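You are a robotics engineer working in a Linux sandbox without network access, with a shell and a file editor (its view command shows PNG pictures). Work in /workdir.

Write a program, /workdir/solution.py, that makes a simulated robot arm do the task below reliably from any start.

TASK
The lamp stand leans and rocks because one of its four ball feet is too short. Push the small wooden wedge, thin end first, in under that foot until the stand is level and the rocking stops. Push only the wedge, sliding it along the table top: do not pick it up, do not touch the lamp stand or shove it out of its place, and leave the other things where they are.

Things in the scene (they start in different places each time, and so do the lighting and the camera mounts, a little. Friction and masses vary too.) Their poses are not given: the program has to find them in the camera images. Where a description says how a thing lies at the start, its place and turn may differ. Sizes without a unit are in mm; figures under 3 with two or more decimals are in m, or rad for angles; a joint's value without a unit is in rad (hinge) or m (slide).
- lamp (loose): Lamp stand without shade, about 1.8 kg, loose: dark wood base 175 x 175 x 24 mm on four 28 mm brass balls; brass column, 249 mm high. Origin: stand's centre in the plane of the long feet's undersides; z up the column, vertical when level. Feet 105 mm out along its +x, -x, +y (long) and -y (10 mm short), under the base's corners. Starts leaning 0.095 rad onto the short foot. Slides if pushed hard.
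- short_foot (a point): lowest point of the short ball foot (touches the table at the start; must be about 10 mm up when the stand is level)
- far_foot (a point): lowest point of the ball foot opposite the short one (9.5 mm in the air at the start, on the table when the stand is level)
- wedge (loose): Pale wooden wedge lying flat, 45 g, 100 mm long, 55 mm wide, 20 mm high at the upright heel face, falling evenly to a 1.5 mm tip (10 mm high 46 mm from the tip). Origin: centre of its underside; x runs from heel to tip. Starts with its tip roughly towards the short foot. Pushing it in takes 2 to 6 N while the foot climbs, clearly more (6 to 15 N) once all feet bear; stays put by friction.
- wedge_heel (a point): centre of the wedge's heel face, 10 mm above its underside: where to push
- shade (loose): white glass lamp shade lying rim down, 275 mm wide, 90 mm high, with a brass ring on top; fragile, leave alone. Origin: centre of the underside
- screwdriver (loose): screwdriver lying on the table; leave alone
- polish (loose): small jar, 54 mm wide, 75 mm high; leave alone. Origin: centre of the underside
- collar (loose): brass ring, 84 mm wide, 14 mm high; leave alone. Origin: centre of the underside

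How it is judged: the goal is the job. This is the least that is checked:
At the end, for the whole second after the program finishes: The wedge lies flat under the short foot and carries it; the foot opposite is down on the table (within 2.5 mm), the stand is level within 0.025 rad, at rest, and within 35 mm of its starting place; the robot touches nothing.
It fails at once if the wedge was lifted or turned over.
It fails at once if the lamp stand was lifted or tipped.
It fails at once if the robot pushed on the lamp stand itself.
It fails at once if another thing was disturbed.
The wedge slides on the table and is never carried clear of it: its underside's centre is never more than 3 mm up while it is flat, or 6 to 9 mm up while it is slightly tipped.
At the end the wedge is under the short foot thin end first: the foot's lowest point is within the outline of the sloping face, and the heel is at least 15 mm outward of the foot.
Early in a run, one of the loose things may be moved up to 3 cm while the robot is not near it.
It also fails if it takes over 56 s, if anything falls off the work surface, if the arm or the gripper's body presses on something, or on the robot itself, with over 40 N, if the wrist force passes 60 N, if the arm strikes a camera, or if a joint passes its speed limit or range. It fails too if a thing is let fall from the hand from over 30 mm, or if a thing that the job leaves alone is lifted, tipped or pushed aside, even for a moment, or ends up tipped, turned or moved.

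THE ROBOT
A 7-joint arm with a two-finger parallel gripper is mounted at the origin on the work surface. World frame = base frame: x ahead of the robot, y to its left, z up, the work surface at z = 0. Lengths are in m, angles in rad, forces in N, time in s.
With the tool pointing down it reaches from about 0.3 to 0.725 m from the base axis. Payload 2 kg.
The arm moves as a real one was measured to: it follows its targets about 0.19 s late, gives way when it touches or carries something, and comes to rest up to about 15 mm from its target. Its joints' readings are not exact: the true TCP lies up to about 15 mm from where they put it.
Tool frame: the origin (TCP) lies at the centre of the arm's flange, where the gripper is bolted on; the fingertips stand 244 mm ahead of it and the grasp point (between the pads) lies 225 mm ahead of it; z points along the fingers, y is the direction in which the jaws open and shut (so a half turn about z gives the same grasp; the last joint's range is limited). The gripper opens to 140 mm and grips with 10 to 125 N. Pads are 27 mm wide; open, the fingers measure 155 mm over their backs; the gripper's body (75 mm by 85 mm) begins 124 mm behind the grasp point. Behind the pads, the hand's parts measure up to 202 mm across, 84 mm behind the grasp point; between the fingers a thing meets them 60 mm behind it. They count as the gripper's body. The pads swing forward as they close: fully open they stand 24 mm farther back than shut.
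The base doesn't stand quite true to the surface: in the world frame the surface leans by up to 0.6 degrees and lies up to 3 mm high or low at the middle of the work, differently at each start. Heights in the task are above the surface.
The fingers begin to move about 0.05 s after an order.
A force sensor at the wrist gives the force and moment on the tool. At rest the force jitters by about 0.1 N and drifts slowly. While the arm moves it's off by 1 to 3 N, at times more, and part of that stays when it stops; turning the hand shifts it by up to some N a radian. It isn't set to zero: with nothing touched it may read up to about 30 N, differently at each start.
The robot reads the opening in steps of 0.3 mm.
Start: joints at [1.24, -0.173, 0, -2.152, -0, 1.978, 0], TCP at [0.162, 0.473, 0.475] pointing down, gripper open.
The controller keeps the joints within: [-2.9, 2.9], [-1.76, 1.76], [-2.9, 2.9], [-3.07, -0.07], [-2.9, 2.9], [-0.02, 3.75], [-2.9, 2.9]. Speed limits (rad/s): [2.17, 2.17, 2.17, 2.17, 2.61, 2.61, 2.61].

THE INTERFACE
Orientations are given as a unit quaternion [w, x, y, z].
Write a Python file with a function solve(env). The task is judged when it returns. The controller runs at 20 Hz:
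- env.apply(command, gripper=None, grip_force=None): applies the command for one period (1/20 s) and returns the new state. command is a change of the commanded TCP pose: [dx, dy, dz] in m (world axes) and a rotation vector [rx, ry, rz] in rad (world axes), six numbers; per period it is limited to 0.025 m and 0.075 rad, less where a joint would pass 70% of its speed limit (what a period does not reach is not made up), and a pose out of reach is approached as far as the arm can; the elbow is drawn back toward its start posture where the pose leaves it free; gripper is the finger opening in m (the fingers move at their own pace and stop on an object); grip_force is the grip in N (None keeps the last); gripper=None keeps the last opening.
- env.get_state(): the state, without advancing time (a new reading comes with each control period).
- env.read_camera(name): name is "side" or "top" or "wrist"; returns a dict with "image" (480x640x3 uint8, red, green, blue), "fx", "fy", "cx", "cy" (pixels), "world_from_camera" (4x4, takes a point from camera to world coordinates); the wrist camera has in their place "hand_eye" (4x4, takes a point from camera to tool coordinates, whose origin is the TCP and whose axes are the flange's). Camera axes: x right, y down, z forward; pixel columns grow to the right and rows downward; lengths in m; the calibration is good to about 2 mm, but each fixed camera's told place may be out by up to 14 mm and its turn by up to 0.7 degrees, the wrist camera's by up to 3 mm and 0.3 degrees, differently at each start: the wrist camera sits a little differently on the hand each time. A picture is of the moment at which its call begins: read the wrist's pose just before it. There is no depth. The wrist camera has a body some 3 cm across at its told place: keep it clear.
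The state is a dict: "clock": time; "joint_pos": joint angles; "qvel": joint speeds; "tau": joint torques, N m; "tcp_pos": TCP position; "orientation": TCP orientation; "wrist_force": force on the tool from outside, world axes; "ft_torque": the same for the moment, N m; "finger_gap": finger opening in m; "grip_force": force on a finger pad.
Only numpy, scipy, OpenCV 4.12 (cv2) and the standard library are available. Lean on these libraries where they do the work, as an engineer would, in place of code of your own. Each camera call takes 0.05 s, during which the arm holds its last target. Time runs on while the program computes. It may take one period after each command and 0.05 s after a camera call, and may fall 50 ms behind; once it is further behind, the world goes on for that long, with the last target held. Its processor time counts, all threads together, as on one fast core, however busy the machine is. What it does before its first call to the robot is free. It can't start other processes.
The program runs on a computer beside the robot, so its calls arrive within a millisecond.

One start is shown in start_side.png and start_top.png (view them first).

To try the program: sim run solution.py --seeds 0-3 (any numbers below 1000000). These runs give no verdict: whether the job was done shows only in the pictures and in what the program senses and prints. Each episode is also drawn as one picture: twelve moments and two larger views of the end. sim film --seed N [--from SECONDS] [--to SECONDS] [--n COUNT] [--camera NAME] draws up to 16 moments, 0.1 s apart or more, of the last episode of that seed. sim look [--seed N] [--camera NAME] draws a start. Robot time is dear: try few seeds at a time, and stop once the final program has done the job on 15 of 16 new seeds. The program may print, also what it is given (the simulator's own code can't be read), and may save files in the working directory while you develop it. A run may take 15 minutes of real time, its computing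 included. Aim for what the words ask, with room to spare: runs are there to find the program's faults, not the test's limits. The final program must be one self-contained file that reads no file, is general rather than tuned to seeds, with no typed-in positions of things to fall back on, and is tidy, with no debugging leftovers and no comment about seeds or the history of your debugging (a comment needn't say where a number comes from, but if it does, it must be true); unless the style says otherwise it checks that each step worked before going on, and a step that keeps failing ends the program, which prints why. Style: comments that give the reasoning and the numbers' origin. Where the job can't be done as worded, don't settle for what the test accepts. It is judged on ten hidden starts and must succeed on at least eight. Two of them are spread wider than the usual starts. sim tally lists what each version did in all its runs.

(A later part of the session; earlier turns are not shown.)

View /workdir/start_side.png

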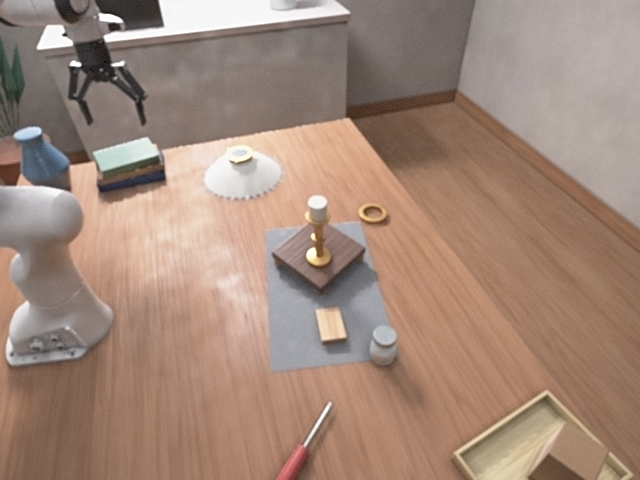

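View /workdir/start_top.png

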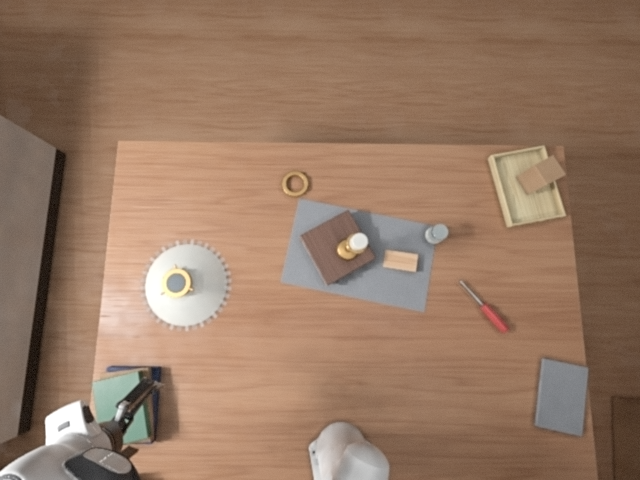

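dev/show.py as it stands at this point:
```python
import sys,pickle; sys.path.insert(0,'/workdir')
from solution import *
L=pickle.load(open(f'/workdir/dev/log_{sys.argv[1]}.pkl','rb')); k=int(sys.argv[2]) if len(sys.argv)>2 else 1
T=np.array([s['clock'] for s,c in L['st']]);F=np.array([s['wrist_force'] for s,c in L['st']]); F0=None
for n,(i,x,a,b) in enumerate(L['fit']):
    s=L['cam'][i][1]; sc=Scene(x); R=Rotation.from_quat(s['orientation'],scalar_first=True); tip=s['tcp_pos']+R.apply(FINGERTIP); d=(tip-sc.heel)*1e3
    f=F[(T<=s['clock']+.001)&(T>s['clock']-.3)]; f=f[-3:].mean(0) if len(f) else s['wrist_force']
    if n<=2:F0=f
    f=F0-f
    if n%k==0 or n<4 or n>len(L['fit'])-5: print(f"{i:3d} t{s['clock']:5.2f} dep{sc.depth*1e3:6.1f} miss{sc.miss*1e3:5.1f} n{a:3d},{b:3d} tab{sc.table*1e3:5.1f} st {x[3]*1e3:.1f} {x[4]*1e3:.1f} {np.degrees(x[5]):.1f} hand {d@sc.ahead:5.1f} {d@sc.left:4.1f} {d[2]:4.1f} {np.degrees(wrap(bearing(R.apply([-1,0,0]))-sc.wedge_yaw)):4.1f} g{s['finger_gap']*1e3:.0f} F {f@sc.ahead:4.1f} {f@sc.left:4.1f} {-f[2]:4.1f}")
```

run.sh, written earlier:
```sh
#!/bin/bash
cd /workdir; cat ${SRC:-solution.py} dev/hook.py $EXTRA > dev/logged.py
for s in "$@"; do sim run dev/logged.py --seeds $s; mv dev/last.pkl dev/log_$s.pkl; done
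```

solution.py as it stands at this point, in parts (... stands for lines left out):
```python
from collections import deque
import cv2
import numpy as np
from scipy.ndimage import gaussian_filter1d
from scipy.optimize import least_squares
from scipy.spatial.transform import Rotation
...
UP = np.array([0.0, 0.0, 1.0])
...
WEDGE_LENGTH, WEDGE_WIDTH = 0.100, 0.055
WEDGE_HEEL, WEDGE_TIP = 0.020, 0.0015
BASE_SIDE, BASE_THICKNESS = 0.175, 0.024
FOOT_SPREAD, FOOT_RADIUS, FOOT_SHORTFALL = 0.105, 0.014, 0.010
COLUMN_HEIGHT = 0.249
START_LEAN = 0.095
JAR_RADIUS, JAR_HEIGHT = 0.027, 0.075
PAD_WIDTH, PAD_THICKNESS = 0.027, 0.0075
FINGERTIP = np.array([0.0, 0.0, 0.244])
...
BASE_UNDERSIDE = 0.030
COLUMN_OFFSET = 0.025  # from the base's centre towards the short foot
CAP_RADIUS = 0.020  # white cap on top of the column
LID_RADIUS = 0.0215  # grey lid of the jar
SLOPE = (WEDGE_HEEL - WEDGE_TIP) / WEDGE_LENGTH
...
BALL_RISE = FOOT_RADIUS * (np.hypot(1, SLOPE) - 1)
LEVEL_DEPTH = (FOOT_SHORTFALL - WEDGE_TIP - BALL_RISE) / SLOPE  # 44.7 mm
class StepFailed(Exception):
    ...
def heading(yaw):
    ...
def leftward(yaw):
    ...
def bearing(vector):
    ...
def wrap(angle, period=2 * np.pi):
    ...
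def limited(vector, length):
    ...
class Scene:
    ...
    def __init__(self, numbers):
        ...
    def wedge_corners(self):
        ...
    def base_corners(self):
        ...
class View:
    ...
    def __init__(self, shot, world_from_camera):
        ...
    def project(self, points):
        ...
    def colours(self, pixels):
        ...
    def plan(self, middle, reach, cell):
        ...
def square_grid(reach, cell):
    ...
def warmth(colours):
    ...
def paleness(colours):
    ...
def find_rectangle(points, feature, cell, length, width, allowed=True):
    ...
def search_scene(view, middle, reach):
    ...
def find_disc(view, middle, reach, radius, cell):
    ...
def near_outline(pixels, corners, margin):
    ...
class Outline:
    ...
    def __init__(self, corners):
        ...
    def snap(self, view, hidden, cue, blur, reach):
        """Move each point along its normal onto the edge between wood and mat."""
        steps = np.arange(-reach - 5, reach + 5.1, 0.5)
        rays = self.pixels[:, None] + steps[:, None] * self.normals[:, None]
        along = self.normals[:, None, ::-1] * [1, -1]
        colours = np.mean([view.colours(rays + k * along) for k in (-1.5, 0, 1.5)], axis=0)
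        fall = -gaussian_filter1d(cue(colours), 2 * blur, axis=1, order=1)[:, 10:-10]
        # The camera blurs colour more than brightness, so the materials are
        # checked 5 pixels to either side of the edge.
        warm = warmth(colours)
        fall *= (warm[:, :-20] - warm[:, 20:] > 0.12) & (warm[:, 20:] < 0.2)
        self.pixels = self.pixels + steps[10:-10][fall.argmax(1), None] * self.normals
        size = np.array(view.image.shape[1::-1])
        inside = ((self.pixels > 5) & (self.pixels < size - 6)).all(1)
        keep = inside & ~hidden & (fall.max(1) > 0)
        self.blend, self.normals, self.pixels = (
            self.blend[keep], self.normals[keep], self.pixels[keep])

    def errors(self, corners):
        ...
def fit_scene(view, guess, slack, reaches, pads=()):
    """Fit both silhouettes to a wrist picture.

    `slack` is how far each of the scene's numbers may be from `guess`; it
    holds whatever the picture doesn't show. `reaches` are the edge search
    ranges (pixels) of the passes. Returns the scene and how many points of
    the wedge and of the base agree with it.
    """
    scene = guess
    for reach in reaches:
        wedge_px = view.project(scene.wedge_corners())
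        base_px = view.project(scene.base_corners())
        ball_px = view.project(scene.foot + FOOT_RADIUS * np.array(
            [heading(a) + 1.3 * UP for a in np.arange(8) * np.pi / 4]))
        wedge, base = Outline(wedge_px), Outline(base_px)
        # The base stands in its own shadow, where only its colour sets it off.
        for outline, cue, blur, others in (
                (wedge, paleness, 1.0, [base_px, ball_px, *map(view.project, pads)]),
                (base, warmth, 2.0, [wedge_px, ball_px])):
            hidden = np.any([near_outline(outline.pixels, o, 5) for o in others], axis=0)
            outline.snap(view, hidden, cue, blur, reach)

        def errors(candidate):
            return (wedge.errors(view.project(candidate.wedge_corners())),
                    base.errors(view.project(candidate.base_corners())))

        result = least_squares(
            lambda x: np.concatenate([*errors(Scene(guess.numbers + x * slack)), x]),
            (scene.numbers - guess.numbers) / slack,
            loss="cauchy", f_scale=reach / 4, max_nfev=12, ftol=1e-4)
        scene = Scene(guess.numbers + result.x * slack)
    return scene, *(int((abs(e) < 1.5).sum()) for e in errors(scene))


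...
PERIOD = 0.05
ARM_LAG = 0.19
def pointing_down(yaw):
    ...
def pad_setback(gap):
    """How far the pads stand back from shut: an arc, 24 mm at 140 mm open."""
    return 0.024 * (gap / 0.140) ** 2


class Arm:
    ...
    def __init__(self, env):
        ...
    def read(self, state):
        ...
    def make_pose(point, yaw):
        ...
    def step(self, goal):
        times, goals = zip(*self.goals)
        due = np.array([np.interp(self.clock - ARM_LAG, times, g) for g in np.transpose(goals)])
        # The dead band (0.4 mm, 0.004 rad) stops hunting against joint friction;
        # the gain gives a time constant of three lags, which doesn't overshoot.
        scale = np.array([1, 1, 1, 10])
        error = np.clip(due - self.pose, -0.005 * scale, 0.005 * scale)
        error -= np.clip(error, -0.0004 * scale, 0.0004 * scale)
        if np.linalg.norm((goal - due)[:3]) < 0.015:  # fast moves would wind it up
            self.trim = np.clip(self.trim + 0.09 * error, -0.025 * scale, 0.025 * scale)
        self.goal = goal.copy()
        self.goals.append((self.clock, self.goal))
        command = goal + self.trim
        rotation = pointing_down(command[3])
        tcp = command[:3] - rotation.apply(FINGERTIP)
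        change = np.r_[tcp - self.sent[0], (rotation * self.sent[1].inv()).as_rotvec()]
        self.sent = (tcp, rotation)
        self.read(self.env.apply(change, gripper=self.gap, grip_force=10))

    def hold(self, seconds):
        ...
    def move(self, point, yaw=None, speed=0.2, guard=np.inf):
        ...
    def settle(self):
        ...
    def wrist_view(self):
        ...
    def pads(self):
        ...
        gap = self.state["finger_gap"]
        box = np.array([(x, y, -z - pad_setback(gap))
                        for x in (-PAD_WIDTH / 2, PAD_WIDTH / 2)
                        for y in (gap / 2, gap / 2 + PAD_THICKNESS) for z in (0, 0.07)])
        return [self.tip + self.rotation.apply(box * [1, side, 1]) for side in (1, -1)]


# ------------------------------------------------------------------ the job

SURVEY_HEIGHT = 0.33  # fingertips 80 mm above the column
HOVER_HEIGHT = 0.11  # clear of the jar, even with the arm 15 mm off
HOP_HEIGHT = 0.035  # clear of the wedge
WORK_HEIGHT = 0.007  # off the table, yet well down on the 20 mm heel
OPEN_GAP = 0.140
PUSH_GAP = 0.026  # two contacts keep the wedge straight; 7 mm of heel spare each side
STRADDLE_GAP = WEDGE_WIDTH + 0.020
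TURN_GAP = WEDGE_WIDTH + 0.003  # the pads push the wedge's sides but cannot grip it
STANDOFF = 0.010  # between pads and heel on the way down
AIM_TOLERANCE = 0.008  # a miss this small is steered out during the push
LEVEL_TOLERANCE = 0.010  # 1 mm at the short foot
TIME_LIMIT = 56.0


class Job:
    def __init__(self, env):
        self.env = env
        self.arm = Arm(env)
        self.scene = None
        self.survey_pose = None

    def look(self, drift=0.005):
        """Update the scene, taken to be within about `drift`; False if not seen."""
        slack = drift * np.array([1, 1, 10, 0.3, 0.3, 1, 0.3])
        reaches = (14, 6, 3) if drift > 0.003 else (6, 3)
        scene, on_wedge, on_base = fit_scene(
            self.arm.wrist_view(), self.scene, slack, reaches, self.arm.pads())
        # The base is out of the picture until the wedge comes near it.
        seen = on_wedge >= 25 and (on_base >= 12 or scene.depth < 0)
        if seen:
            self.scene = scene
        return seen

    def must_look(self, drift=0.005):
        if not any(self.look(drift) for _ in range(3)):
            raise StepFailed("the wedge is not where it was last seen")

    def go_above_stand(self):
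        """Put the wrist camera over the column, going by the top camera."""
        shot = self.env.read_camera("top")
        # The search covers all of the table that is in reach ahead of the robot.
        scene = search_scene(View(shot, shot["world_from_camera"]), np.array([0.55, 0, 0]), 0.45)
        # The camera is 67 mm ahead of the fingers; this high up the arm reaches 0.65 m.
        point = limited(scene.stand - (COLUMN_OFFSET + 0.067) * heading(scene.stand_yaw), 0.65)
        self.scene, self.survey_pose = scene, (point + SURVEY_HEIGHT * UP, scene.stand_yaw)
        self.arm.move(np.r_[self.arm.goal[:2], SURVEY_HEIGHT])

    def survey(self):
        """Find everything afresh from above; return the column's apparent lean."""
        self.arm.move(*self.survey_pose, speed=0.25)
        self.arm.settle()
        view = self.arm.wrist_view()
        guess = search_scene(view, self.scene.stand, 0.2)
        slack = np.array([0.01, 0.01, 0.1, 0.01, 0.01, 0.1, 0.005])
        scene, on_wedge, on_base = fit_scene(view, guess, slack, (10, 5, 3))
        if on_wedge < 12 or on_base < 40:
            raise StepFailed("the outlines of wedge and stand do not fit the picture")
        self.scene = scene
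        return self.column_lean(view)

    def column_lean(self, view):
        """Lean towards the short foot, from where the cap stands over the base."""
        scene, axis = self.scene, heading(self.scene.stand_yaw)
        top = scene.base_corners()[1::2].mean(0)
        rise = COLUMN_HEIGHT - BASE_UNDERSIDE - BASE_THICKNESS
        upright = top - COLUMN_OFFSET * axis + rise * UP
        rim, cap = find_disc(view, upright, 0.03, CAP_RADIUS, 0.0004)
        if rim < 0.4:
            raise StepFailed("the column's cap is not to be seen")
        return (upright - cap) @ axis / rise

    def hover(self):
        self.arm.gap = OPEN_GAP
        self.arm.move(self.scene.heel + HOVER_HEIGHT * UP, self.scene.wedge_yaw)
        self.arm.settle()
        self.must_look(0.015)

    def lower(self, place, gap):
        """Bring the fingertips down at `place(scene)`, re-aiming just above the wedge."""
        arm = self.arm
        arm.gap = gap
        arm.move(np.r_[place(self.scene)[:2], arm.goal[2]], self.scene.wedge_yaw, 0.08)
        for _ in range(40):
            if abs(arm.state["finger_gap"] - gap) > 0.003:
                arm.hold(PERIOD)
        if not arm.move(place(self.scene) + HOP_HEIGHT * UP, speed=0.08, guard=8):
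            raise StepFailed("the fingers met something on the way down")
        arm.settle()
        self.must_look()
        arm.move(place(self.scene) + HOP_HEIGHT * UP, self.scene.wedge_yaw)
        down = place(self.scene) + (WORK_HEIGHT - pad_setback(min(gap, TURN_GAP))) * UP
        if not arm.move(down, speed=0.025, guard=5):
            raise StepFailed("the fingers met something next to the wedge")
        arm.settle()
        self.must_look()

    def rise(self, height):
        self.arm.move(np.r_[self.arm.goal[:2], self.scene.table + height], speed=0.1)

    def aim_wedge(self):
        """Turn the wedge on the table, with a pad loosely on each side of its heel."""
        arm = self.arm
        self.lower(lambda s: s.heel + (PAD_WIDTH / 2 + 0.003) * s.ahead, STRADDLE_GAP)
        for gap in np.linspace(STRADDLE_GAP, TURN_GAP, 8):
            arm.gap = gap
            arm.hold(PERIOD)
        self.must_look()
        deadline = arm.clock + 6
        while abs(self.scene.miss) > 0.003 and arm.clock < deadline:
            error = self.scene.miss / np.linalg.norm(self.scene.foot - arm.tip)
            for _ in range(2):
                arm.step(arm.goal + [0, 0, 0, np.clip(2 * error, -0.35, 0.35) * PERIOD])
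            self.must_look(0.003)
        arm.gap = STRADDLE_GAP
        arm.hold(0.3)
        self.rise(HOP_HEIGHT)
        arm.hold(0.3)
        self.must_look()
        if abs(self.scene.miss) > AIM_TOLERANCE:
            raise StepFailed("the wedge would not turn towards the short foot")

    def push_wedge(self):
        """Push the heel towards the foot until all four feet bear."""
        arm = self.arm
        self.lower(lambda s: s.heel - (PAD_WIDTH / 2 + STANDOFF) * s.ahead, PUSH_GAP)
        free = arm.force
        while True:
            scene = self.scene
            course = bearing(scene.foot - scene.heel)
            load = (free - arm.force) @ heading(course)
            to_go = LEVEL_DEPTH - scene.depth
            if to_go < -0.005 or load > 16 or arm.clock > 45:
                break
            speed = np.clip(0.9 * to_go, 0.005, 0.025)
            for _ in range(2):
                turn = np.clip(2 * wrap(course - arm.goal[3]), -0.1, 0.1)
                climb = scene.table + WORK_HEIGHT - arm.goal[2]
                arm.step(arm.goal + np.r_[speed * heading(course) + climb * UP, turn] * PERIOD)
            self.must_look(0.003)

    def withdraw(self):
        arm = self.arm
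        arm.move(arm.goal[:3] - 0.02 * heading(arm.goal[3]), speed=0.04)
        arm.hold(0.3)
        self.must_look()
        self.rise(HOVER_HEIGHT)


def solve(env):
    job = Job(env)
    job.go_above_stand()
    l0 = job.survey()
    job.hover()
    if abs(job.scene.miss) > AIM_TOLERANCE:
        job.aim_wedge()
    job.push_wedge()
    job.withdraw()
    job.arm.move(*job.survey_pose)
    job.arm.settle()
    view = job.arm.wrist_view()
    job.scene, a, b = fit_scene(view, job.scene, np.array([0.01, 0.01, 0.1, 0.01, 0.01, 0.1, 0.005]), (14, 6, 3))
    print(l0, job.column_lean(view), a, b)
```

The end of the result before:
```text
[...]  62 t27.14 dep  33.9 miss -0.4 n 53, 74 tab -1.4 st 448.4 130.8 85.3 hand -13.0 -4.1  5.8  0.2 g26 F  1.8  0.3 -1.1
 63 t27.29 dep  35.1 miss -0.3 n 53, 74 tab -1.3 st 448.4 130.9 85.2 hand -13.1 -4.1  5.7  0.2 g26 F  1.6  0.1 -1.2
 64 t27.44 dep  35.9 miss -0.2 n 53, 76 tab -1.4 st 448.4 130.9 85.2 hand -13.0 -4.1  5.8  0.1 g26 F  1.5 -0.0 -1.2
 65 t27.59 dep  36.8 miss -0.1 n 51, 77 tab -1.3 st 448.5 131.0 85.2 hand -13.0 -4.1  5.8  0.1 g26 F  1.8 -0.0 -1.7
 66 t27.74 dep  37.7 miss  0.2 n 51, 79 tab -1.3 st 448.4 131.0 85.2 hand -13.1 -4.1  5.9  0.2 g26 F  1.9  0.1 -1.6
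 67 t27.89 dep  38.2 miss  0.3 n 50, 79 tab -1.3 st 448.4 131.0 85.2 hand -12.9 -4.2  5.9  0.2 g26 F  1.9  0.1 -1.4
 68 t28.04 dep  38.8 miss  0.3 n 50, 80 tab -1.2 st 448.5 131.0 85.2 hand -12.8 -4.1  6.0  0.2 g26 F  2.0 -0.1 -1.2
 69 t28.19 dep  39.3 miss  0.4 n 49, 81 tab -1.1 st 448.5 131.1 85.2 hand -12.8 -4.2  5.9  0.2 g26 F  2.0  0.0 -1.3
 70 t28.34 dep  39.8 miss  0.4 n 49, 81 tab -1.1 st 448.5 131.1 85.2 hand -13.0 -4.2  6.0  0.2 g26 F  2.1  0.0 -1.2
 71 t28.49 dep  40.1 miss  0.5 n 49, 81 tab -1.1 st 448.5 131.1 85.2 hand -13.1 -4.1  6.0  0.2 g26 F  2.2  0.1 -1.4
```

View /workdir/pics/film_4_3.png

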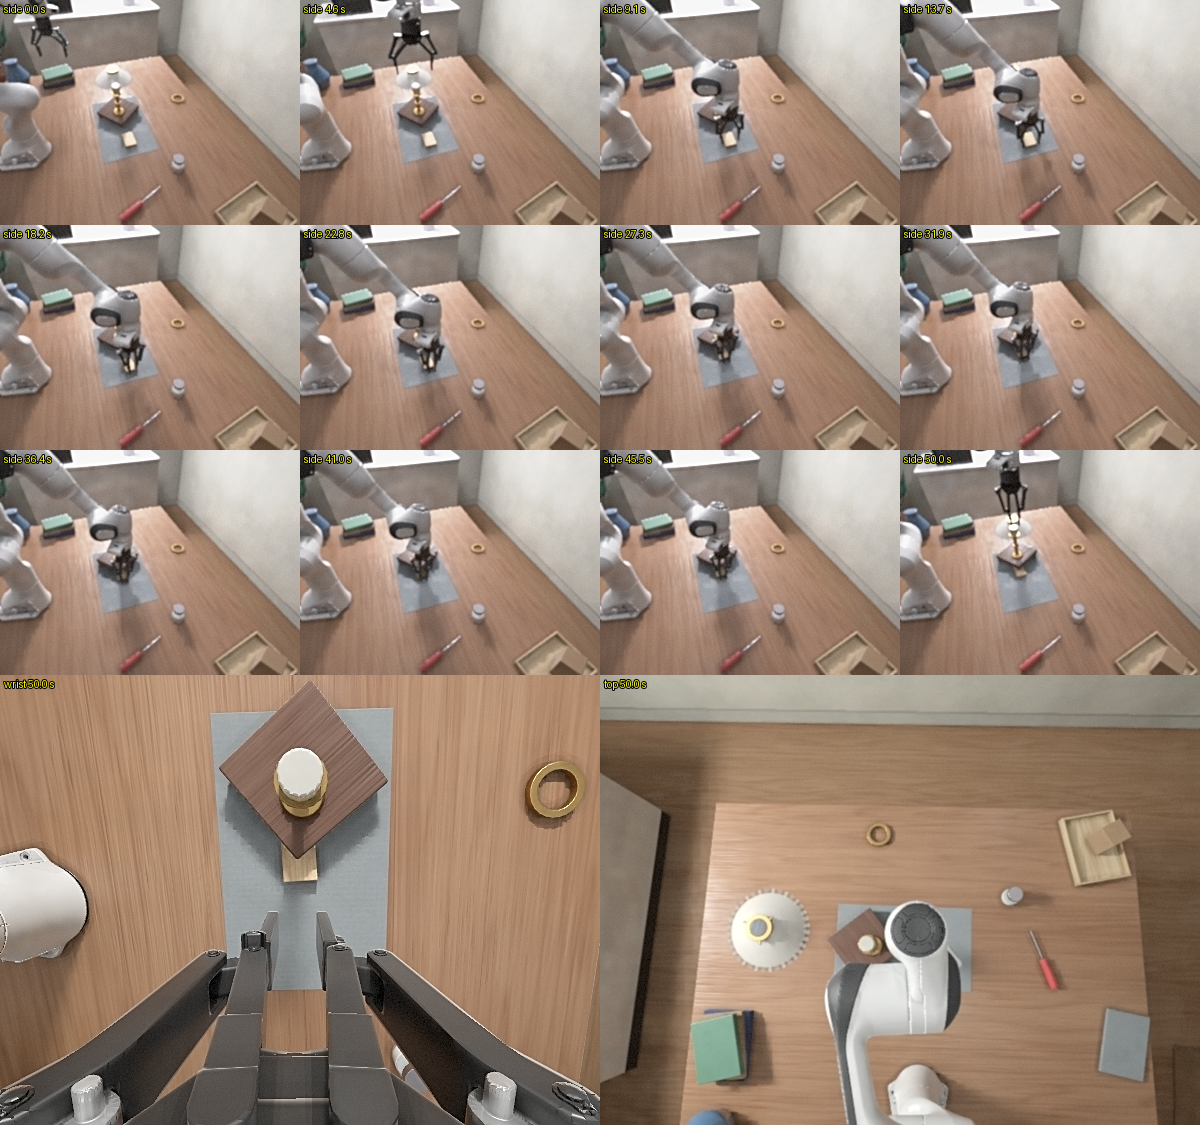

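```bash
cd /workdir; rm dev/log_3.pkl; python3 - <<'E'
s=open('solution.py').read()
def rep(a,b):
    global s
    assert s.count(a)==1,a
    s=s.replace(a,b)
rep('''    """How far the pads stand back from shut: an arc, 24 mm at 140 mm open."""
    return 0.024 * (gap / 0.140) ** 2''','''    """How far the pads stand back from shut: an arc giving 24 mm at 140 mm open."""
    return 0.114 - np.sqrt(0.114 ** 2 - (gap / 2) ** 2)''')
rep('''        keep = inside & ~hidden & (fall.max(1) > 0)
''','''        keep = inside & ~hidden & (fall.max(1) > 0)
        keep &= keep.sum() >= 12  # a scrap at the picture's border only misleads
''')
rep('''scene.foot + FOOT_RADIUS * np.array(
            [heading(a) + 1.3 * UP for''','''scene.foot + 1.2 * FOOT_RADIUS * np.array(
            [heading(a) + UP for''')
rep('''        # the gain gives a time constant of three lags, which doesn't overshoot.''','''        # the gains keep the loop slower than the lag, so that it stays stable.''')
rep("self.trim + 0.09 * error","self.trim + 0.17 * error")
rep("command = goal + self.trim\n","command = goal + self.trim + 0.4 * error\n")
s=s[:s.index('# ------------------------------------------------------------------ the job')]
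s+='''# ------------------------------------------------------------------ the job

# Fingertip heights above the table.
SURVEY_HEIGHT = 0.33  # 80 mm above the column
HOVER_HEIGHT = 0.11  # clear of the jar, even with the arm 15 mm off
HOP_HEIGHT = 0.035  # clear of the wedge
WORK_HEIGHT = 0.008  # off the table, yet well down on the 20 mm heel

OPEN_GAP = 0.140  # leaves the wrist camera a clear view behind the heel
PUSH_GAP = 0.026  # two contacts keep the wedge straight; 7 mm of heel spare each side
STRADDLE_GAP = WEDGE_WIDTH + 0.022
TURN_GAP = WEDGE_WIDTH + 0.003  # the pads push the wedge's sides but cannot grip it

STANDOFF = 0.010  # wanted before and behind the pads on the way down
LEAST_STANDOFF = 0.004  # about what the arm strays on a slow move
AIM_TOLERANCE = 0.010  # a miss this small is steered out during the push
LEVEL_TOLERANCE = 0.012  # half of what is allowed; 1.3 mm at the feet
LAST_PUSH_START, LAST_PUSH_END = 38.0, 48.0  # leave time to withdraw within 56 s


class Job:
    def __init__(self, env):
        self.env = env
        self.arm = Arm(env)
        self.scene = None
        self.jar = None
        self.survey_pose = None
        self.lean_bias = 0.0

    # Looking

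    def look(self, drift=0.005):
        """Update the scene from the wrist camera; the wedge may be `drift` out."""
        # The stand and the table only seem to move, with the joints' reading errors.
        slack = drift * np.array([1, 1, 10, 0.3, 0.3, 1, 0.3])
        reaches = (14, 6, 3) if drift > 0.003 else (7, 3)
        for _ in range(3):
            scene, on_wedge, on_base = fit_scene(
                self.arm.wrist_view(), self.scene, slack, reaches, self.arm.pads())
            # The base is out of the picture until the wedge comes near it.
            if on_wedge >= 25 and (on_base >= 12 or scene.depth < 0):
                self.scene = scene
                return
            reaches = (20, 10, 3)
        raise StepFailed("the wedge is not where it was last seen")

    def view_from_above(self):
        self.arm.move(*self.survey_pose, speed=0.25)
        self.arm.hold(0.6)
        return self.arm.wrist_view()

    def fit_from_above(self, view, guess):
        """Update the scene and return the column's lean towards the short foot."""
        slack = np.array([0.01, 0.01, 0.1, 0.01, 0.01, 0.1, 0.005])
        scene, on_wedge, on_base = fit_scene(view, guess, slack, (14, 8, 5, 3))
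        if on_wedge < 10 or on_base < 40:
            raise StepFailed("the outlines of wedge and stand do not fit the picture")
        self.scene, axis = scene, heading(scene.stand_yaw)
        rise = COLUMN_HEIGHT - BASE_UNDERSIDE - BASE_THICKNESS
        upright = scene.base_corners()[1::2].mean(0) - COLUMN_OFFSET * axis + rise * UP
        rim, cap = find_disc(view, upright, 0.03, CAP_RADIUS, 0.0004)
        if rim < 0.35:
            raise StepFailed("the column's cap is not to be seen")
        return (upright - cap) @ axis / rise

    def locate(self):
        """Close in: top camera, wrist camera over the stand, then over the heel."""
        arm = self.arm
        shot = self.env.read_camera("top")
        # The search covers all of the table that is in reach ahead of the robot.
        rough = search_scene(View(shot, shot["world_from_camera"]), np.array([0.55, 0, 0]), 0.45)
        # The wrist camera, 67 mm ahead of the fingers, goes over the column,
        # or as near as the arm comfortably reaches this high up.
        point = limited(rough.stand - (COLUMN_OFFSET + 0.067) * heading(rough.stand_yaw), 0.65)
        self.survey_pose = (point + SURVEY_HEIGHT * UP, rough.stand_yaw)
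        arm.move(np.r_[arm.goal[:2], SURVEY_HEIGHT])
        # Something may be moved between two looks; then the looks are repeated.
        for tries_left in (2, 1, 0):
            try:
                view = self.view_from_above()
                # The lean at the start is known, which calibrates this viewpoint.
                lean = self.fit_from_above(view, search_scene(view, rough.stand, 0.2))
                self.lean_bias = lean - START_LEAN
                self.hover()
                break
            except StepFailed:
                if not tries_left:
                    raise
        self.find_jar()

    def hover(self):
        self.arm.gap = OPEN_GAP
        self.arm.move(self.scene.heel + HOVER_HEIGHT * UP, self.scene.wedge_yaw)
        self.arm.hold(0.5)
        self.look(0.015)

    def find_jar(self):
        """The jar may stand just where the fingers have to come down."""
        behind = self.scene.heel - 0.05 * self.scene.ahead + JAR_HEIGHT * UP
        rim, lid = find_disc(self.arm.wrist_view(), behind, 0.09, LID_RADIUS, 0.001)
        self.jar = lid if rim > 0.45 else None

    def room_behind_heel(self, gap):
        """Free length between heel and jar for the fingers opened to `gap`."""
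        if self.jar is None:
            return np.inf
        offset = self.jar - self.scene.heel
        # Up to the jar's height each finger's linkage is at most 30 mm thick.
        aside = max(abs(offset @ self.scene.left) - gap / 2 - 0.030, 0)
        if aside >= JAR_RADIUS:
            return np.inf
        return -offset @ self.scene.ahead - np.sqrt(JAR_RADIUS ** 2 - aside ** 2)

    # Placing the fingers

    def poise(self, from_heel, gap):
        """Hold the fingers just above the wedge's height, `from_heel` along its axis."""
        arm = self.arm
        arm.gap = gap

        def place():
            return self.scene.heel + from_heel * self.scene.ahead + HOP_HEIGHT * UP

        arm.move(np.r_[place()[:2], arm.goal[2]], self.scene.wedge_yaw, speed=0.06)
        for _ in range(40):
            if abs(arm.state["finger_gap"] - gap) < 0.003:
                break
            arm.hold(PERIOD)
        else:
            raise StepFailed("the fingers do not reach their opening")
        if not arm.move(place(), speed=0.08, guard=8):
            raise StepFailed("the fingers met something on the way down")
        arm.hold(0.3)
        self.look()
        arm.move(place(), self.scene.wedge_yaw)
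        arm.settle()

    def lower(self, working_gap):
        arm = self.arm
        height = self.scene.table + WORK_HEIGHT - pad_setback(working_gap)
        if not arm.move(np.r_[arm.goal[:2], height], speed=0.02, guard=5):
            raise StepFailed("the fingers met something next to the wedge")
        arm.settle()
        self.look()

    def rise(self, height):
        arm = self.arm
        arm.move(np.r_[arm.goal[:2], max(self.scene.table + height, arm.goal[2])], speed=0.08)
        arm.hold(0.3)

    # Moving the wedge

    def turn_wedge(self):
        """Point the wedge at the foot, with a pad loosely on each side of its heel."""
        arm = self.arm
        if self.room_behind_heel(STRADDLE_GAP) < LEAST_STANDOFF:
            raise StepFailed("the jar leaves the fingers no room beside the wedge")
        self.poise(PAD_WIDTH / 2 + 0.003, STRADDLE_GAP)
        self.lower(TURN_GAP)
        for gap in np.linspace(STRADDLE_GAP, TURN_GAP, 8):
            arm.gap = gap
            arm.hold(PERIOD)
        self.look()
        deadline = arm.clock + 5
        while abs(self.scene.miss) > 0.003 and arm.clock < deadline:
            angle = self.scene.miss / np.linalg.norm(self.scene.foot - arm.tip)
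            for _ in range(2):
                arm.step(arm.goal + [0, 0, 0, np.clip(2 * angle, -0.35, 0.35) * PERIOD])
            self.look(0.003)
        arm.gap = STRADDLE_GAP
        arm.hold(0.4)
        self.rise(HOP_HEIGHT)
        self.look()

    def slide_wedge_forward(self, distance):
        """Make room behind the heel: slide the wedge by light pressure on its top."""
        arm = self.arm
        # Pressed 15 mm inside its heel, the wedge slides sooner than it rears up.
        self.poise(PAD_WIDTH / 2 + 0.015, PUSH_GAP)
        free = arm.force
        while (arm.force - free)[2] < 3:
            if arm.goal[2] < self.scene.table + WORK_HEIGHT:
                raise StepFailed("the fingers did not feel the top of the wedge")
            arm.step(arm.goal - [0, 0, 0.012 * PERIOD, 0])
        start, ahead = self.scene.wedge, self.scene.ahead
        deadline = arm.clock + 1 + distance / 0.010
        while (self.scene.wedge - start) @ ahead < distance and arm.clock < deadline:
            for _ in range(2):
                ease = 0.002 * np.clip((arm.force - free)[2] - 4, -4, 4)  # hold about 4 N
                arm.step(arm.goal + np.r_[0.015 * ahead + ease * UP, 0] * PERIOD)
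            self.look(0.003)
        self.rise(HOP_HEIGHT)
        self.look()

    def prepare_wedge(self):
        """Get the wedge aimed at the foot, with room for the fingers behind it."""
        if abs(self.scene.miss) > AIM_TOLERANCE:
            self.turn_wedge()
        lacking = PAD_WIDTH + 2 * STANDOFF - self.room_behind_heel(PUSH_GAP)
        free_run = -self.scene.depth - 0.010  # the tip meets the ball 10 mm early
        if lacking > 0 and free_run > 0:
            self.slide_wedge_forward(min(lacking + 0.005, free_run))
        if abs(self.scene.miss) > AIM_TOLERANCE:
            self.turn_wedge()
        if abs(self.scene.miss) > AIM_TOLERANCE:
            raise StepFailed("the wedge would not turn towards the short foot")

    def push_wedge(self, top_speed):
        """Push the heel towards the foot until all four feet bear.

        From then on the stand can slide at little more than the force that
        raised it, which the force sensor can't tell reliably. So the push ends
        on what is seen: the wedge is deep enough, or the stand starts to creep.
        """
        arm = self.arm
        standoff = min(STANDOFF, (self.room_behind_heel(PUSH_GAP) - PAD_WIDTH) / 2)
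        if standoff < LEAST_STANDOFF:
            raise StepFailed("the jar leaves the fingers no room behind the wedge")
        self.poise(-PAD_WIDTH / 2 - standoff, PUSH_GAP)
        self.lower(PUSH_GAP)
        free, start = arm.force, arm.goal
        recent = deque(maxlen=5)
        while arm.clock < LAST_PUSH_END:
            scene = self.scene
            course = heading(bearing(scene.foot - scene.heel))
            to_go = LEVEL_DEPTH + 0.001 - scene.depth  # 1 mm more, to bear firmly
            if scene.depth > -FOOT_RADIUS:
                recent.append(scene)
                creep = (scene.foot - recent[0].foot) @ course
                gain = scene.depth - recent[0].depth
                if creep > max(gain, 0.0007 if to_go < 0.005 else 0.004):
                    break
                if abs(scene.miss) > WEDGE_WIDTH / 2 - 0.007:
                    raise StepFailed("the foot is running off the side of the wedge")
            if to_go < 0 or np.linalg.norm(arm.force - free) > 18:  # 15 N plus sensor error
                break
            # Gently up to the heel, briskly over the step at the tip, slowly at the end.
            touching = (scene.heel - arm.tip) @ course < PAD_WIDTH / 2 + 0.004
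            speed = np.clip(1.2 * to_go, 0.005, top_speed if touching else 0.012)
            if recent:
                # The loaded heel sticks to the pads: regaining height would lift it.
                arm.goal = np.r_[arm.goal[:2], min(arm.goal[2], max(arm.tip[2], start[2] - 0.005)),
                                 arm.goal[3]]
            for _ in range(2):
                turn = np.clip(2 * wrap(bearing(course) - arm.goal[3]), -0.1, 0.1)
                arm.step(arm.goal + np.r_[speed * course, turn] * PERIOD)
            self.look(0.003)
        # Unload the heel before rising, going back no farther than the way came.
        arm.move(arm.goal[:3] + limited((start - arm.goal)[:3] * [1, 1, 0], 0.02), speed=0.04)
        arm.hold(0.3)
        self.look()

    def level_stand(self):
        self.locate()
        self.prepare_wedge()
        # If the stand slid instead of rising, a quicker push sets its inertia against that.
        for top_speed in (0.03, 0.06):
            self.push_wedge(top_speed)
            seated = self.scene
            self.rise(HOVER_HEIGHT)
            lean = self.fit_from_above(self.view_from_above(), seated) - self.lean_bias
            outcome = (f"lean {lean:.3f} rad, foot {seated.depth * 1e3:.0f} mm up the wedge "
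                       f"and {abs(seated.miss) * 1e3:.0f} mm off its middle")
            if abs(lean) < LEVEL_TOLERANCE:
                return outcome
            if lean < 0 or seated.depth > LEVEL_DEPTH or self.arm.clock > LAST_PUSH_START:
                break
            self.hover()
        raise StepFailed(f"the stand does not look level: {outcome}")

    def retreat(self):
        """Take the fingers away from whatever they are near."""
        arm = self.arm
        if self.scene is None:
            return
        if arm.gap == TURN_GAP:
            arm.gap = STRADDLE_GAP
        elif self.scene.depth > -FOOT_RADIUS:
            arm.move(arm.tip - STANDOFF * heading(arm.goal[3]))
        arm.hold(0.4)
        self.rise(HOVER_HEIGHT)


def solve(env):
    job = Job(env)
    try:
        print("The stand is level:", job.level_stand())
    except StepFailed as reason:
        print("Stopped:", reason)
        job.retreat()
'''
open('solution.py','w').write(s)
E
cat >> dev/hook.py <<'E'
_fd=find_disc
def find_disc(*a):
    r=_fd(*a); print('disc',a[3],round(float(r[0]),2),((r[1]-a[1])*1e3).round(1)); return r
_rm=Job.room_behind_heel
def _r(s,g):
    r=_rm(s,g)
    if r<1: print('room',g,round(r*1e3,1))
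    return r
Job.room_behind_heel=_r
E
dev/run.sh 43; python3 dev/show.py 43
```

```text
seed 43: ran (34.76 s, 0.36 s of it while the program computed)
  peaks (forces smoothed over 0.04 s; joint_speed as a share of its limit): {'wrist_N': 4.11, 'joint_speed': 0.3}
  printed:
    disc 0.02 0.82 [ -3.6 -16.8   0. ]
    disc 0.0215 0.43 [ -4. -22.   0.]
    disc 0.02 0.88 [-3.2  0.8  0. ]
    The stand is level: lean 0.005 rad, foot 45 mm up the wedge and 0 mm off its middle
seed 43 drawn, picture: /workdir/pics/film_5_43.png
1 run
  1 t 4.57 dep -44.4 miss-12.1 n 36, 91 tab  1.2 st 599.9 -38.5 89.3 hand 174.6 -8.2 328.1 -13.7 g140 F  0.0  0.0 -0.0
  2 t 6.66 dep -43.2 miss-12.0 n 66, 35 tab  4.2 st 595.3 -32.8 89.5 hand  -3.9  0.4 110.1 -0.8 g140 F  0.0  0.0 -0.0
  4 t 8.36 dep -43.1 miss-12.6 n 88, 40 tab  5.3 st 595.1 -30.8 89.5 hand  17.1  2.7 31.4  0.2 g77 F  0.0  0.0 -0.0
  5 t11.06 dep -43.7 miss-12.3 n100, 28 tab  5.8 st 594.9 -29.4 89.6 hand  15.1 -0.2  3.1  0.3 g77 F  0.3  0.6 -0.2
  6 t11.51 dep -43.7 miss-12.2 n 79, 28 tab  5.5 st 594.8 -29.4 89.6 hand  15.1 -0.5  3.3  0.5 g61 F  0.3  0.7 -0.3
  7 t11.66 dep -43.7 miss-12.3 n 78, 28 tab  5.6 st 594.8 -29.3 89.6 hand  15.1 -0.4  3.3  0.5 g58 F  0.3  0.7 -0.3
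  8 t11.81 dep -43.7 miss-12.8 n 78, 29 tab  5.4 st 594.8 -29.3 89.7 hand  15.2 -0.1  3.4 -0.6 g58 F  0.5  0.2 -0.3
  9 t11.96 dep -43.8 miss-12.5 n 79, 28 tab  5.2 st 594.8 -29.2 89.7 hand  15.2 -0.1  3.6 -1.5 g58 F  0.0 -0.1 -0.5
 10 t12.11 dep -43.8 miss-12.4 n 78, 28 tab  5.2 st 594.7 -29.3 89.7 hand  15.2 -0.1  3.7 -2.7 g58 F -0.1  0.1 -0.6
 11 t12.26 dep -44.0 miss-11.7 n 78, 26 tab  5.1 st 594.6 -29.2 89.7 hand  15.3 -0.4  3.7 -3.6 g58 F -0.0  0.2 -0.2
 12 t12.41 dep -44.1 miss-11.1 n 77, 27 tab  5.1 st 594.4 -29.3 89.7 hand  15.3 -0.6  3.7 -4.4 g58 F -0.0  0.5 -0.0
 13 t12.56 dep -44.3 miss-10.5 n 78, 26 tab  5.1 st 594.3 -29.2 89.8 hand  15.4 -0.7  3.7 -5.2 g58 F -0.0  0.3  0.0
 14 t12.71 dep -44.3 miss -8.9 n 78, 25 tab  5.2 st 594.2 -29.3 89.8 hand  15.4 -0.8  3.7 -5.6 g58 F  0.4 -0.1 -0.4
 15 t12.86 dep -44.5 miss -6.8 n 78, 26 tab  5.2 st 594.2 -29.3 89.8 hand  15.4 -0.8  3.7 -5.6 g58 F  0.2 -0.0 -0.6
 16 t13.01 dep -44.6 miss -4.7 n 78, 25 tab  5.2 st 594.0 -29.2 89.8 hand  15.4 -0.8  3.7 -5.6 g58 F  0.2  0.3 -0.3
 17 t13.16 dep -44.7 miss -3.1 n 78, 25 tab  5.2 st 593.9 -29.3 89.8 hand  15.4 -0.8  3.7 -5.5 g58 F  0.2  0.2 -0.5
 18 t13.31 dep -44.7 miss -2.0 n 78, 26 tab  5.2 st 593.9 -29.3 89.8 hand  15.4 -0.8  3.6 -5.5 g58 F -0.1  0.0 -0.3
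 19 t14.46 dep -44.1 miss -1.2 n 86, 32 tab  5.3 st 594.1 -30.4 89.8 hand  12.1 -8.8 35.8 -5.6 g77 F  0.6 -0.1  0.1
 20 t15.86 dep -44.5 miss -1.5 n 91,  0 tab  4.6 st 594.1 -30.4 89.8 hand -22.2 -2.1 34.3  0.2 g26 F  0.2 -0.2 -0.2
 21 t20.81 dep -43.8 miss -1.9 n101,  0 tab  4.3 st 594.1 -30.4 89.8 hand -25.0 -1.2  6.5  0.1 g26 F  0.1  0.1 -0.4
 22 t20.96 dep -43.8 miss -1.9 n101,  0 tab  4.3 st 594.1 -30.4 89.8 hand -25.0 -1.3  6.5  0.1 g26 F  0.2  0.2 -0.4
 23 t21.11 dep -43.8 miss -2.0 n101,  0 tab  4.2 st 594.1 -30.4 89.8 hand -24.7 -1.4  6.6  0.1 g26 F  0.3  0.2 -0.5
 24 t21.26 dep -43.8 miss -2.0 n101,  0 tab  4.4 st 594.1 -30.4 89.8 hand -23.9 -1.9  6.4  0.1 g26 F  0.5  0.3 -0.4
 25 t21.41 dep -43.8 miss -2.0 n101,  0 tab  4.2 st 594.1 -30.4 89.8 hand -23.0 -2.5  6.6  0.2 g26 F  0.3 -0.1 -0.4
 26 t21.56 dep -43.8 miss -2.0 n101,  0 tab  4.4 st 594.1 -30.4 89.8 hand -22.2 -3.0  6.3  0.2 g26 F  0.1 -0.3 -0.4
 27 t21.71 dep -43.9 miss -2.1 n101,  0 tab  4.4 st 594.1 -30.4 89.8 hand -21.3 -3.0  6.1  0.3 g26 F  0.1  0.0 -0.1
 28 t21.86 dep -43.7 miss -2.2 n100,  0 tab  4.1 st 594.1 -30.4 89.8 hand -19.7 -2.2  5.9  0.1 g26 F  0.5  0.2 -0.3
 29 t22.01 dep -43.8 miss -2.2 n 92,  0 tab  4.2 st 594.1 -30.4 89.8 hand -17.5 -1.3  6.1 -0.1 g26 F  0.6  0.3 -0.6
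 30 t22.16 dep -43.8 miss -1.9 n 92,  0 tab  4.4 st 594.1 -30.4 89.8 hand -15.6 -0.8  6.9 -0.2 g26 F  0.6 -0.0 -0.7
 31 t22.31 dep -42.3 miss -0.4 n 92,  0 tab  4.8 st 594.1 -30.4 89.8 hand -14.7 -0.9  6.8  0.2 g26 F  0.7 -0.1 -0.4
 32 t22.46 dep -39.2 miss  0.1 n 91,  0 tab  4.9 st 594.1 -30.4 89.8 hand -14.7 -1.0  6.6  0.2 g26 F  0.6  0.2 -0.2
 33 t22.61 dep -35.6 miss  0.4 n 91,  0 tab  5.0 st 594.1 -30.4 89.8 hand -14.7 -1.0  6.4  0.3 g26 F  0.2  0.3  0.1
 34 t22.76 dep -31.9 miss  0.3 n 90,  0 tab  5.2 st 594.1 -30.4 89.8 hand -14.7 -1.1  6.2  0.3 g26 F  0.2  0.1  0.2
 35 t22.91 dep -28.8 miss -0.2 n 86,  0 tab  5.2 st 594.1 -30.4 89.8 hand -14.6 -0.9  6.1  0.2 g26 F  0.5 -0.0 -0.6
 36 t23.06 dep -28.0 miss -0.6 n 90, 13 tab  5.3 st 594.1 -28.3 89.8 hand -14.6 -1.0  6.0  0.3 g26 F  0.3  0.3 -0.5
 37 t23.21 dep -24.8 miss -0.7 n 86, 16 tab  5.2 st 594.2 -28.4 89.8 hand -14.6 -1.0  6.1  0.3 g26 F  0.2 -0.1 -0.0
 38 t23.36 dep -21.4 miss -0.7 n 88, 19 tab  5.2 st 594.3 -28.7 89.8 hand -14.7 -1.0  6.1  0.3 g26 F  0.0  0.1 -0.0
 39 t23.51 dep -18.0 miss -0.5 n 84, 23 tab  5.3 st 594.2 -28.9 89.8 hand -14.6 -0.9  6.0  0.2 g26 F  0.3  0.3 -0.2
 40 t23.66 dep -14.7 miss -0.3 n 81, 26 tab  5.2 st 594.2 -29.2 89.8 hand -14.6 -0.9  6.1  0.1 g26 F  0.2  0.0 -0.6
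 41 t23.81 dep -11.3 miss -0.2 n 82, 31 tab  4.9 st 594.2 -29.4 89.8 hand -14.8 -1.0  6.4  0.2 g26 F  0.2 -0.5 -0.6
 42 t23.96 dep -10.3 miss -0.0 n 81, 31 tab  5.2 st 594.3 -29.5 89.8 hand -14.6 -1.1  6.2  0.3 g26 F  1.1 -0.2 -0.6
 43 t24.11 dep  -9.6 miss -0.1 n 80, 31 tab  5.2 st 594.4 -29.4 89.8 hand -15.0 -1.0  6.2  0.2 g26 F  2.2  0.1 -0.4
 44 t24.26 dep  -8.1 miss -0.1 n 79, 33 tab  5.1 st 594.4 -29.0 89.8 hand -15.0 -0.9  6.3  0.1 g26 F  2.6 -0.2 -0.3
 45 t24.41 dep  -2.5 miss -0.1 n 77, 39 tab  5.4 st 594.4 -29.0 89.8 hand -15.0 -1.0  5.9  0.2 g26 F  1.9  0.1 -0.4
 46 t24.56 dep   3.8 miss  0.0 n 74, 43 tab  5.4 st 594.5 -29.4 89.8 hand -14.8 -0.9  5.9  0.2 g26 F  2.0  0.4 -0.4
 47 t24.71 dep   8.5 miss -0.0 n 71, 43 tab  5.3 st 594.6 -29.7 89.8 hand -15.2 -0.9  6.0  0.2 g26 F  1.5  0.1  0.0
 48 t24.86 dep  10.6 miss -0.3 n 71, 44 tab  5.1 st 594.6 -29.8 89.8 hand -15.1 -1.0  6.2  0.3 g26 F  1.5  0.2 -0.0
 49 t25.01 dep  12.9 miss -0.6 n 68, 45 tab  5.2 st 594.7 -29.8 89.8 hand -15.2 -1.0  6.1  0.2 g26 F  1.9  0.2  0.1
 50 t25.16 dep  16.2 miss -0.7 n 65, 49 tab  5.3 st 594.9 -29.8 89.8 hand -15.2 -1.1  5.9  0.3 g26 F  1.8 -0.1 -0.3
 51 t25.31 dep  19.7 miss -0.7 n 64, 53 tab  5.4 st 595.1 -29.8 89.7 hand -15.2 -1.1  5.7  0.3 g26 F  1.5 -0.0 -0.3
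 52 t25.46 dep  23.0 miss -0.6 n 61, 55 tab  5.5 st 595.2 -29.9 89.7 hand -15.1 -1.0  5.7  0.3 g26 F  1.4  0.3 -0.5
 53 t25.61 dep  26.2 miss -0.7 n 59, 59 tab  5.6 st 595.3 -29.9 89.7 hand -15.2 -1.0  5.6  0.2 g26 F  1.6  0.2 -0.4
 54 t25.76 dep  29.1 miss -0.7 n 56, 63 tab  5.6 st 595.4 -30.0 89.7 hand -15.2 -0.9  5.5  0.2 g26 F  1.4  0.1 -0.5
 55 t25.91 dep  31.9 miss -0.8 n 56, 66 tab  5.5 st 595.5 -30.0 89.7 hand -15.3 -0.9  5.6  0.1 g26 F  1.4  0.2 -0.4
 56 t26.06 dep  33.7 miss -0.8 n 53, 68 tab  5.5 st 595.5 -29.9 89.7 hand -15.1 -0.9  5.6  0.1 g26 F  1.5  0.2 -0.3
 57 t26.21 dep  35.3 miss -0.8 n 52, 69 tab  5.6 st 595.5 -29.8 89.8 hand -15.2 -0.9  5.5  0.1 g26 F  1.5  0.1 -0.4
 58 t26.36 dep  36.6 miss -0.8 n 51, 71 tab  5.8 st 595.6 -29.8 89.8 hand -15.3 -0.8  5.3  0.0 g26 F  1.3 -0.0  0.0
 59 t26.51 dep  37.7 miss -0.7 n 52, 72 tab  5.8 st 595.6 -29.8 89.8 hand -15.2 -1.0  5.3  0.2 g26 F  1.2 -0.2  0.1
 60 t26.66 dep  38.9 miss -0.6 n 50, 73 tab  5.6 st 595.5 -29.8 89.8 hand -15.3 -1.1  5.5  0.2 g26 F  1.4 -0.3 -0.5
 61 t26.81 dep  40.0 miss -0.6 n 49, 74 tab  5.5 st 595.6 -29.8 89.8 hand -15.3 -1.1  5.5  0.2 g26 F  1.4 -0.3 -0.5
 62 t26.96 dep  40.6 miss -0.5 n 46, 75 tab  5.6 st 595.6 -29.8 89.8 hand -15.3 -1.1  5.5  0.2 g26 F  1.6  0.1 -0.4
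 63 t27.11 dep  41.3 miss -0.3 n 47, 77 tab  5.5 st 595.6 -29.8 89.7 hand -15.3 -1.1  5.5  0.3 g26 F  1.6 -0.0 -0.1
 64 t27.26 dep  41.5 miss -0.3 n 47, 77 tab  5.5 st 595.6 -29.8 89.8 hand -15.3 -1.2  5.5  0.2 g26 F  1.7  0.0 -0.1
 65 t27.41 dep  41.5 miss -0.3 n 47, 78 tab  5.4 st 595.6 -29.7 89.7 hand -15.2 -1.2  5.6  0.2 g26 F  1.8 -0.2 -0.2
 66 t27.56 dep  41.8 miss -0.2 n 47, 78 tab  5.5 st 595.6 -29.7 89.8 hand -15.2 -1.1  5.5  0.1 g26 F  1.9 -0.5 -0.1
 67 t27.71 dep  41.9 miss -0.2 n 47, 77 tab  5.4 st 595.6 -29.7 89.8 hand -15.1 -1.2  5.6  0.2 g26 F  2.2 -0.4 -0.1
 68 t27.86 dep  42.2 miss -0.1 n 47, 78 tab  5.4 st 595.6 -29.7 89.8 hand -15.2 -1.1  5.6  0.1 g26 F  2.2 -0.5 -0.2
 69 t28.01 dep  42.4 miss -0.1 n 47, 77 tab  5.4 st 595.6 -29.7 89.8 hand -15.2 -1.1  5.6  0.2 g26 F  2.4 -0.6 -0.1
 70 t28.16 dep  42.5 miss -0.0 n 46, 78 tab  5.4 st 595.6 -29.7 89.8 hand -15.1 -1.1  5.6  0.1 g26 F  2.6 -0.4  0.0
 71 t28.31 dep  42.8 miss  0.0 n 45, 77 tab  5.3 st 595.6 -29.6 89.8 hand -15.2 -1.2  5.7  0.2 g26 F  2.8 -0.2 -0.3
 72 t28.46 dep  43.1 miss  0.1 n 47, 79 tab  5.3 st 595.6 -29.6 89.8 hand -15.2 -1.1  5.7  0.2 g26 F  3.0 -0.4 -0.3
 73 t28.61 dep  43.2 miss  0.2 n 48, 79 tab  5.4 st 595.6 -29.6 89.8 hand -15.2 -1.2  5.7  0.3 g26 F  3.0 -0.4 -0.3
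 74 t28.76 dep  43.6 miss  0.2 n 47, 79 tab  5.4 st 595.6 -29.5 89.8 hand -15.3 -1.1  5.7  0.2 g26 F  3.4 -0.4 -0.3
 75 t28.91 dep  43.7 miss  0.3 n 46, 79 tab  5.5 st 595.6 -29.5 89.8 hand -15.2 -1.2  5.7  0.3 g26 F  3.7 -0.4 -0.4
 76 t29.06 dep  44.0 miss  0.3 n 46, 79 tab  5.4 st 595.6 -29.4 89.8 hand -15.1 -1.2  5.7  0.3 g26 F  4.0 -0.6 -0.5
 77 t29.21 dep  44.1 miss  0.3 n 45, 80 tab  5.4 st 595.6 -28.8 89.8 hand -15.2 -1.1  5.7  0.2 g26 F  4.2 -0.4 -0.5
 78 t29.36 dep  44.2 miss  0.4 n 47, 79 tab  5.4 st 595.6 -27.6 89.8 hand -15.3 -1.0  5.7  0.2 g26 F  4.4 -0.3 -0.6
 79 t30.21 dep  44.6 miss  0.4 n 58, 64 tab  5.3 st 595.7 -27.0 89.8 hand -28.0  1.8  7.7 -0.7 g26 F  0.4 -0.0 -0.5
 80 t33.41 dep  43.5 miss  0.3 n 15, 90 tab  0.3 st 600.1 -35.1 89.3 hand  82.0 15.2 325.9 -6.5 g26 F  0.2  0.0 -0.7
```

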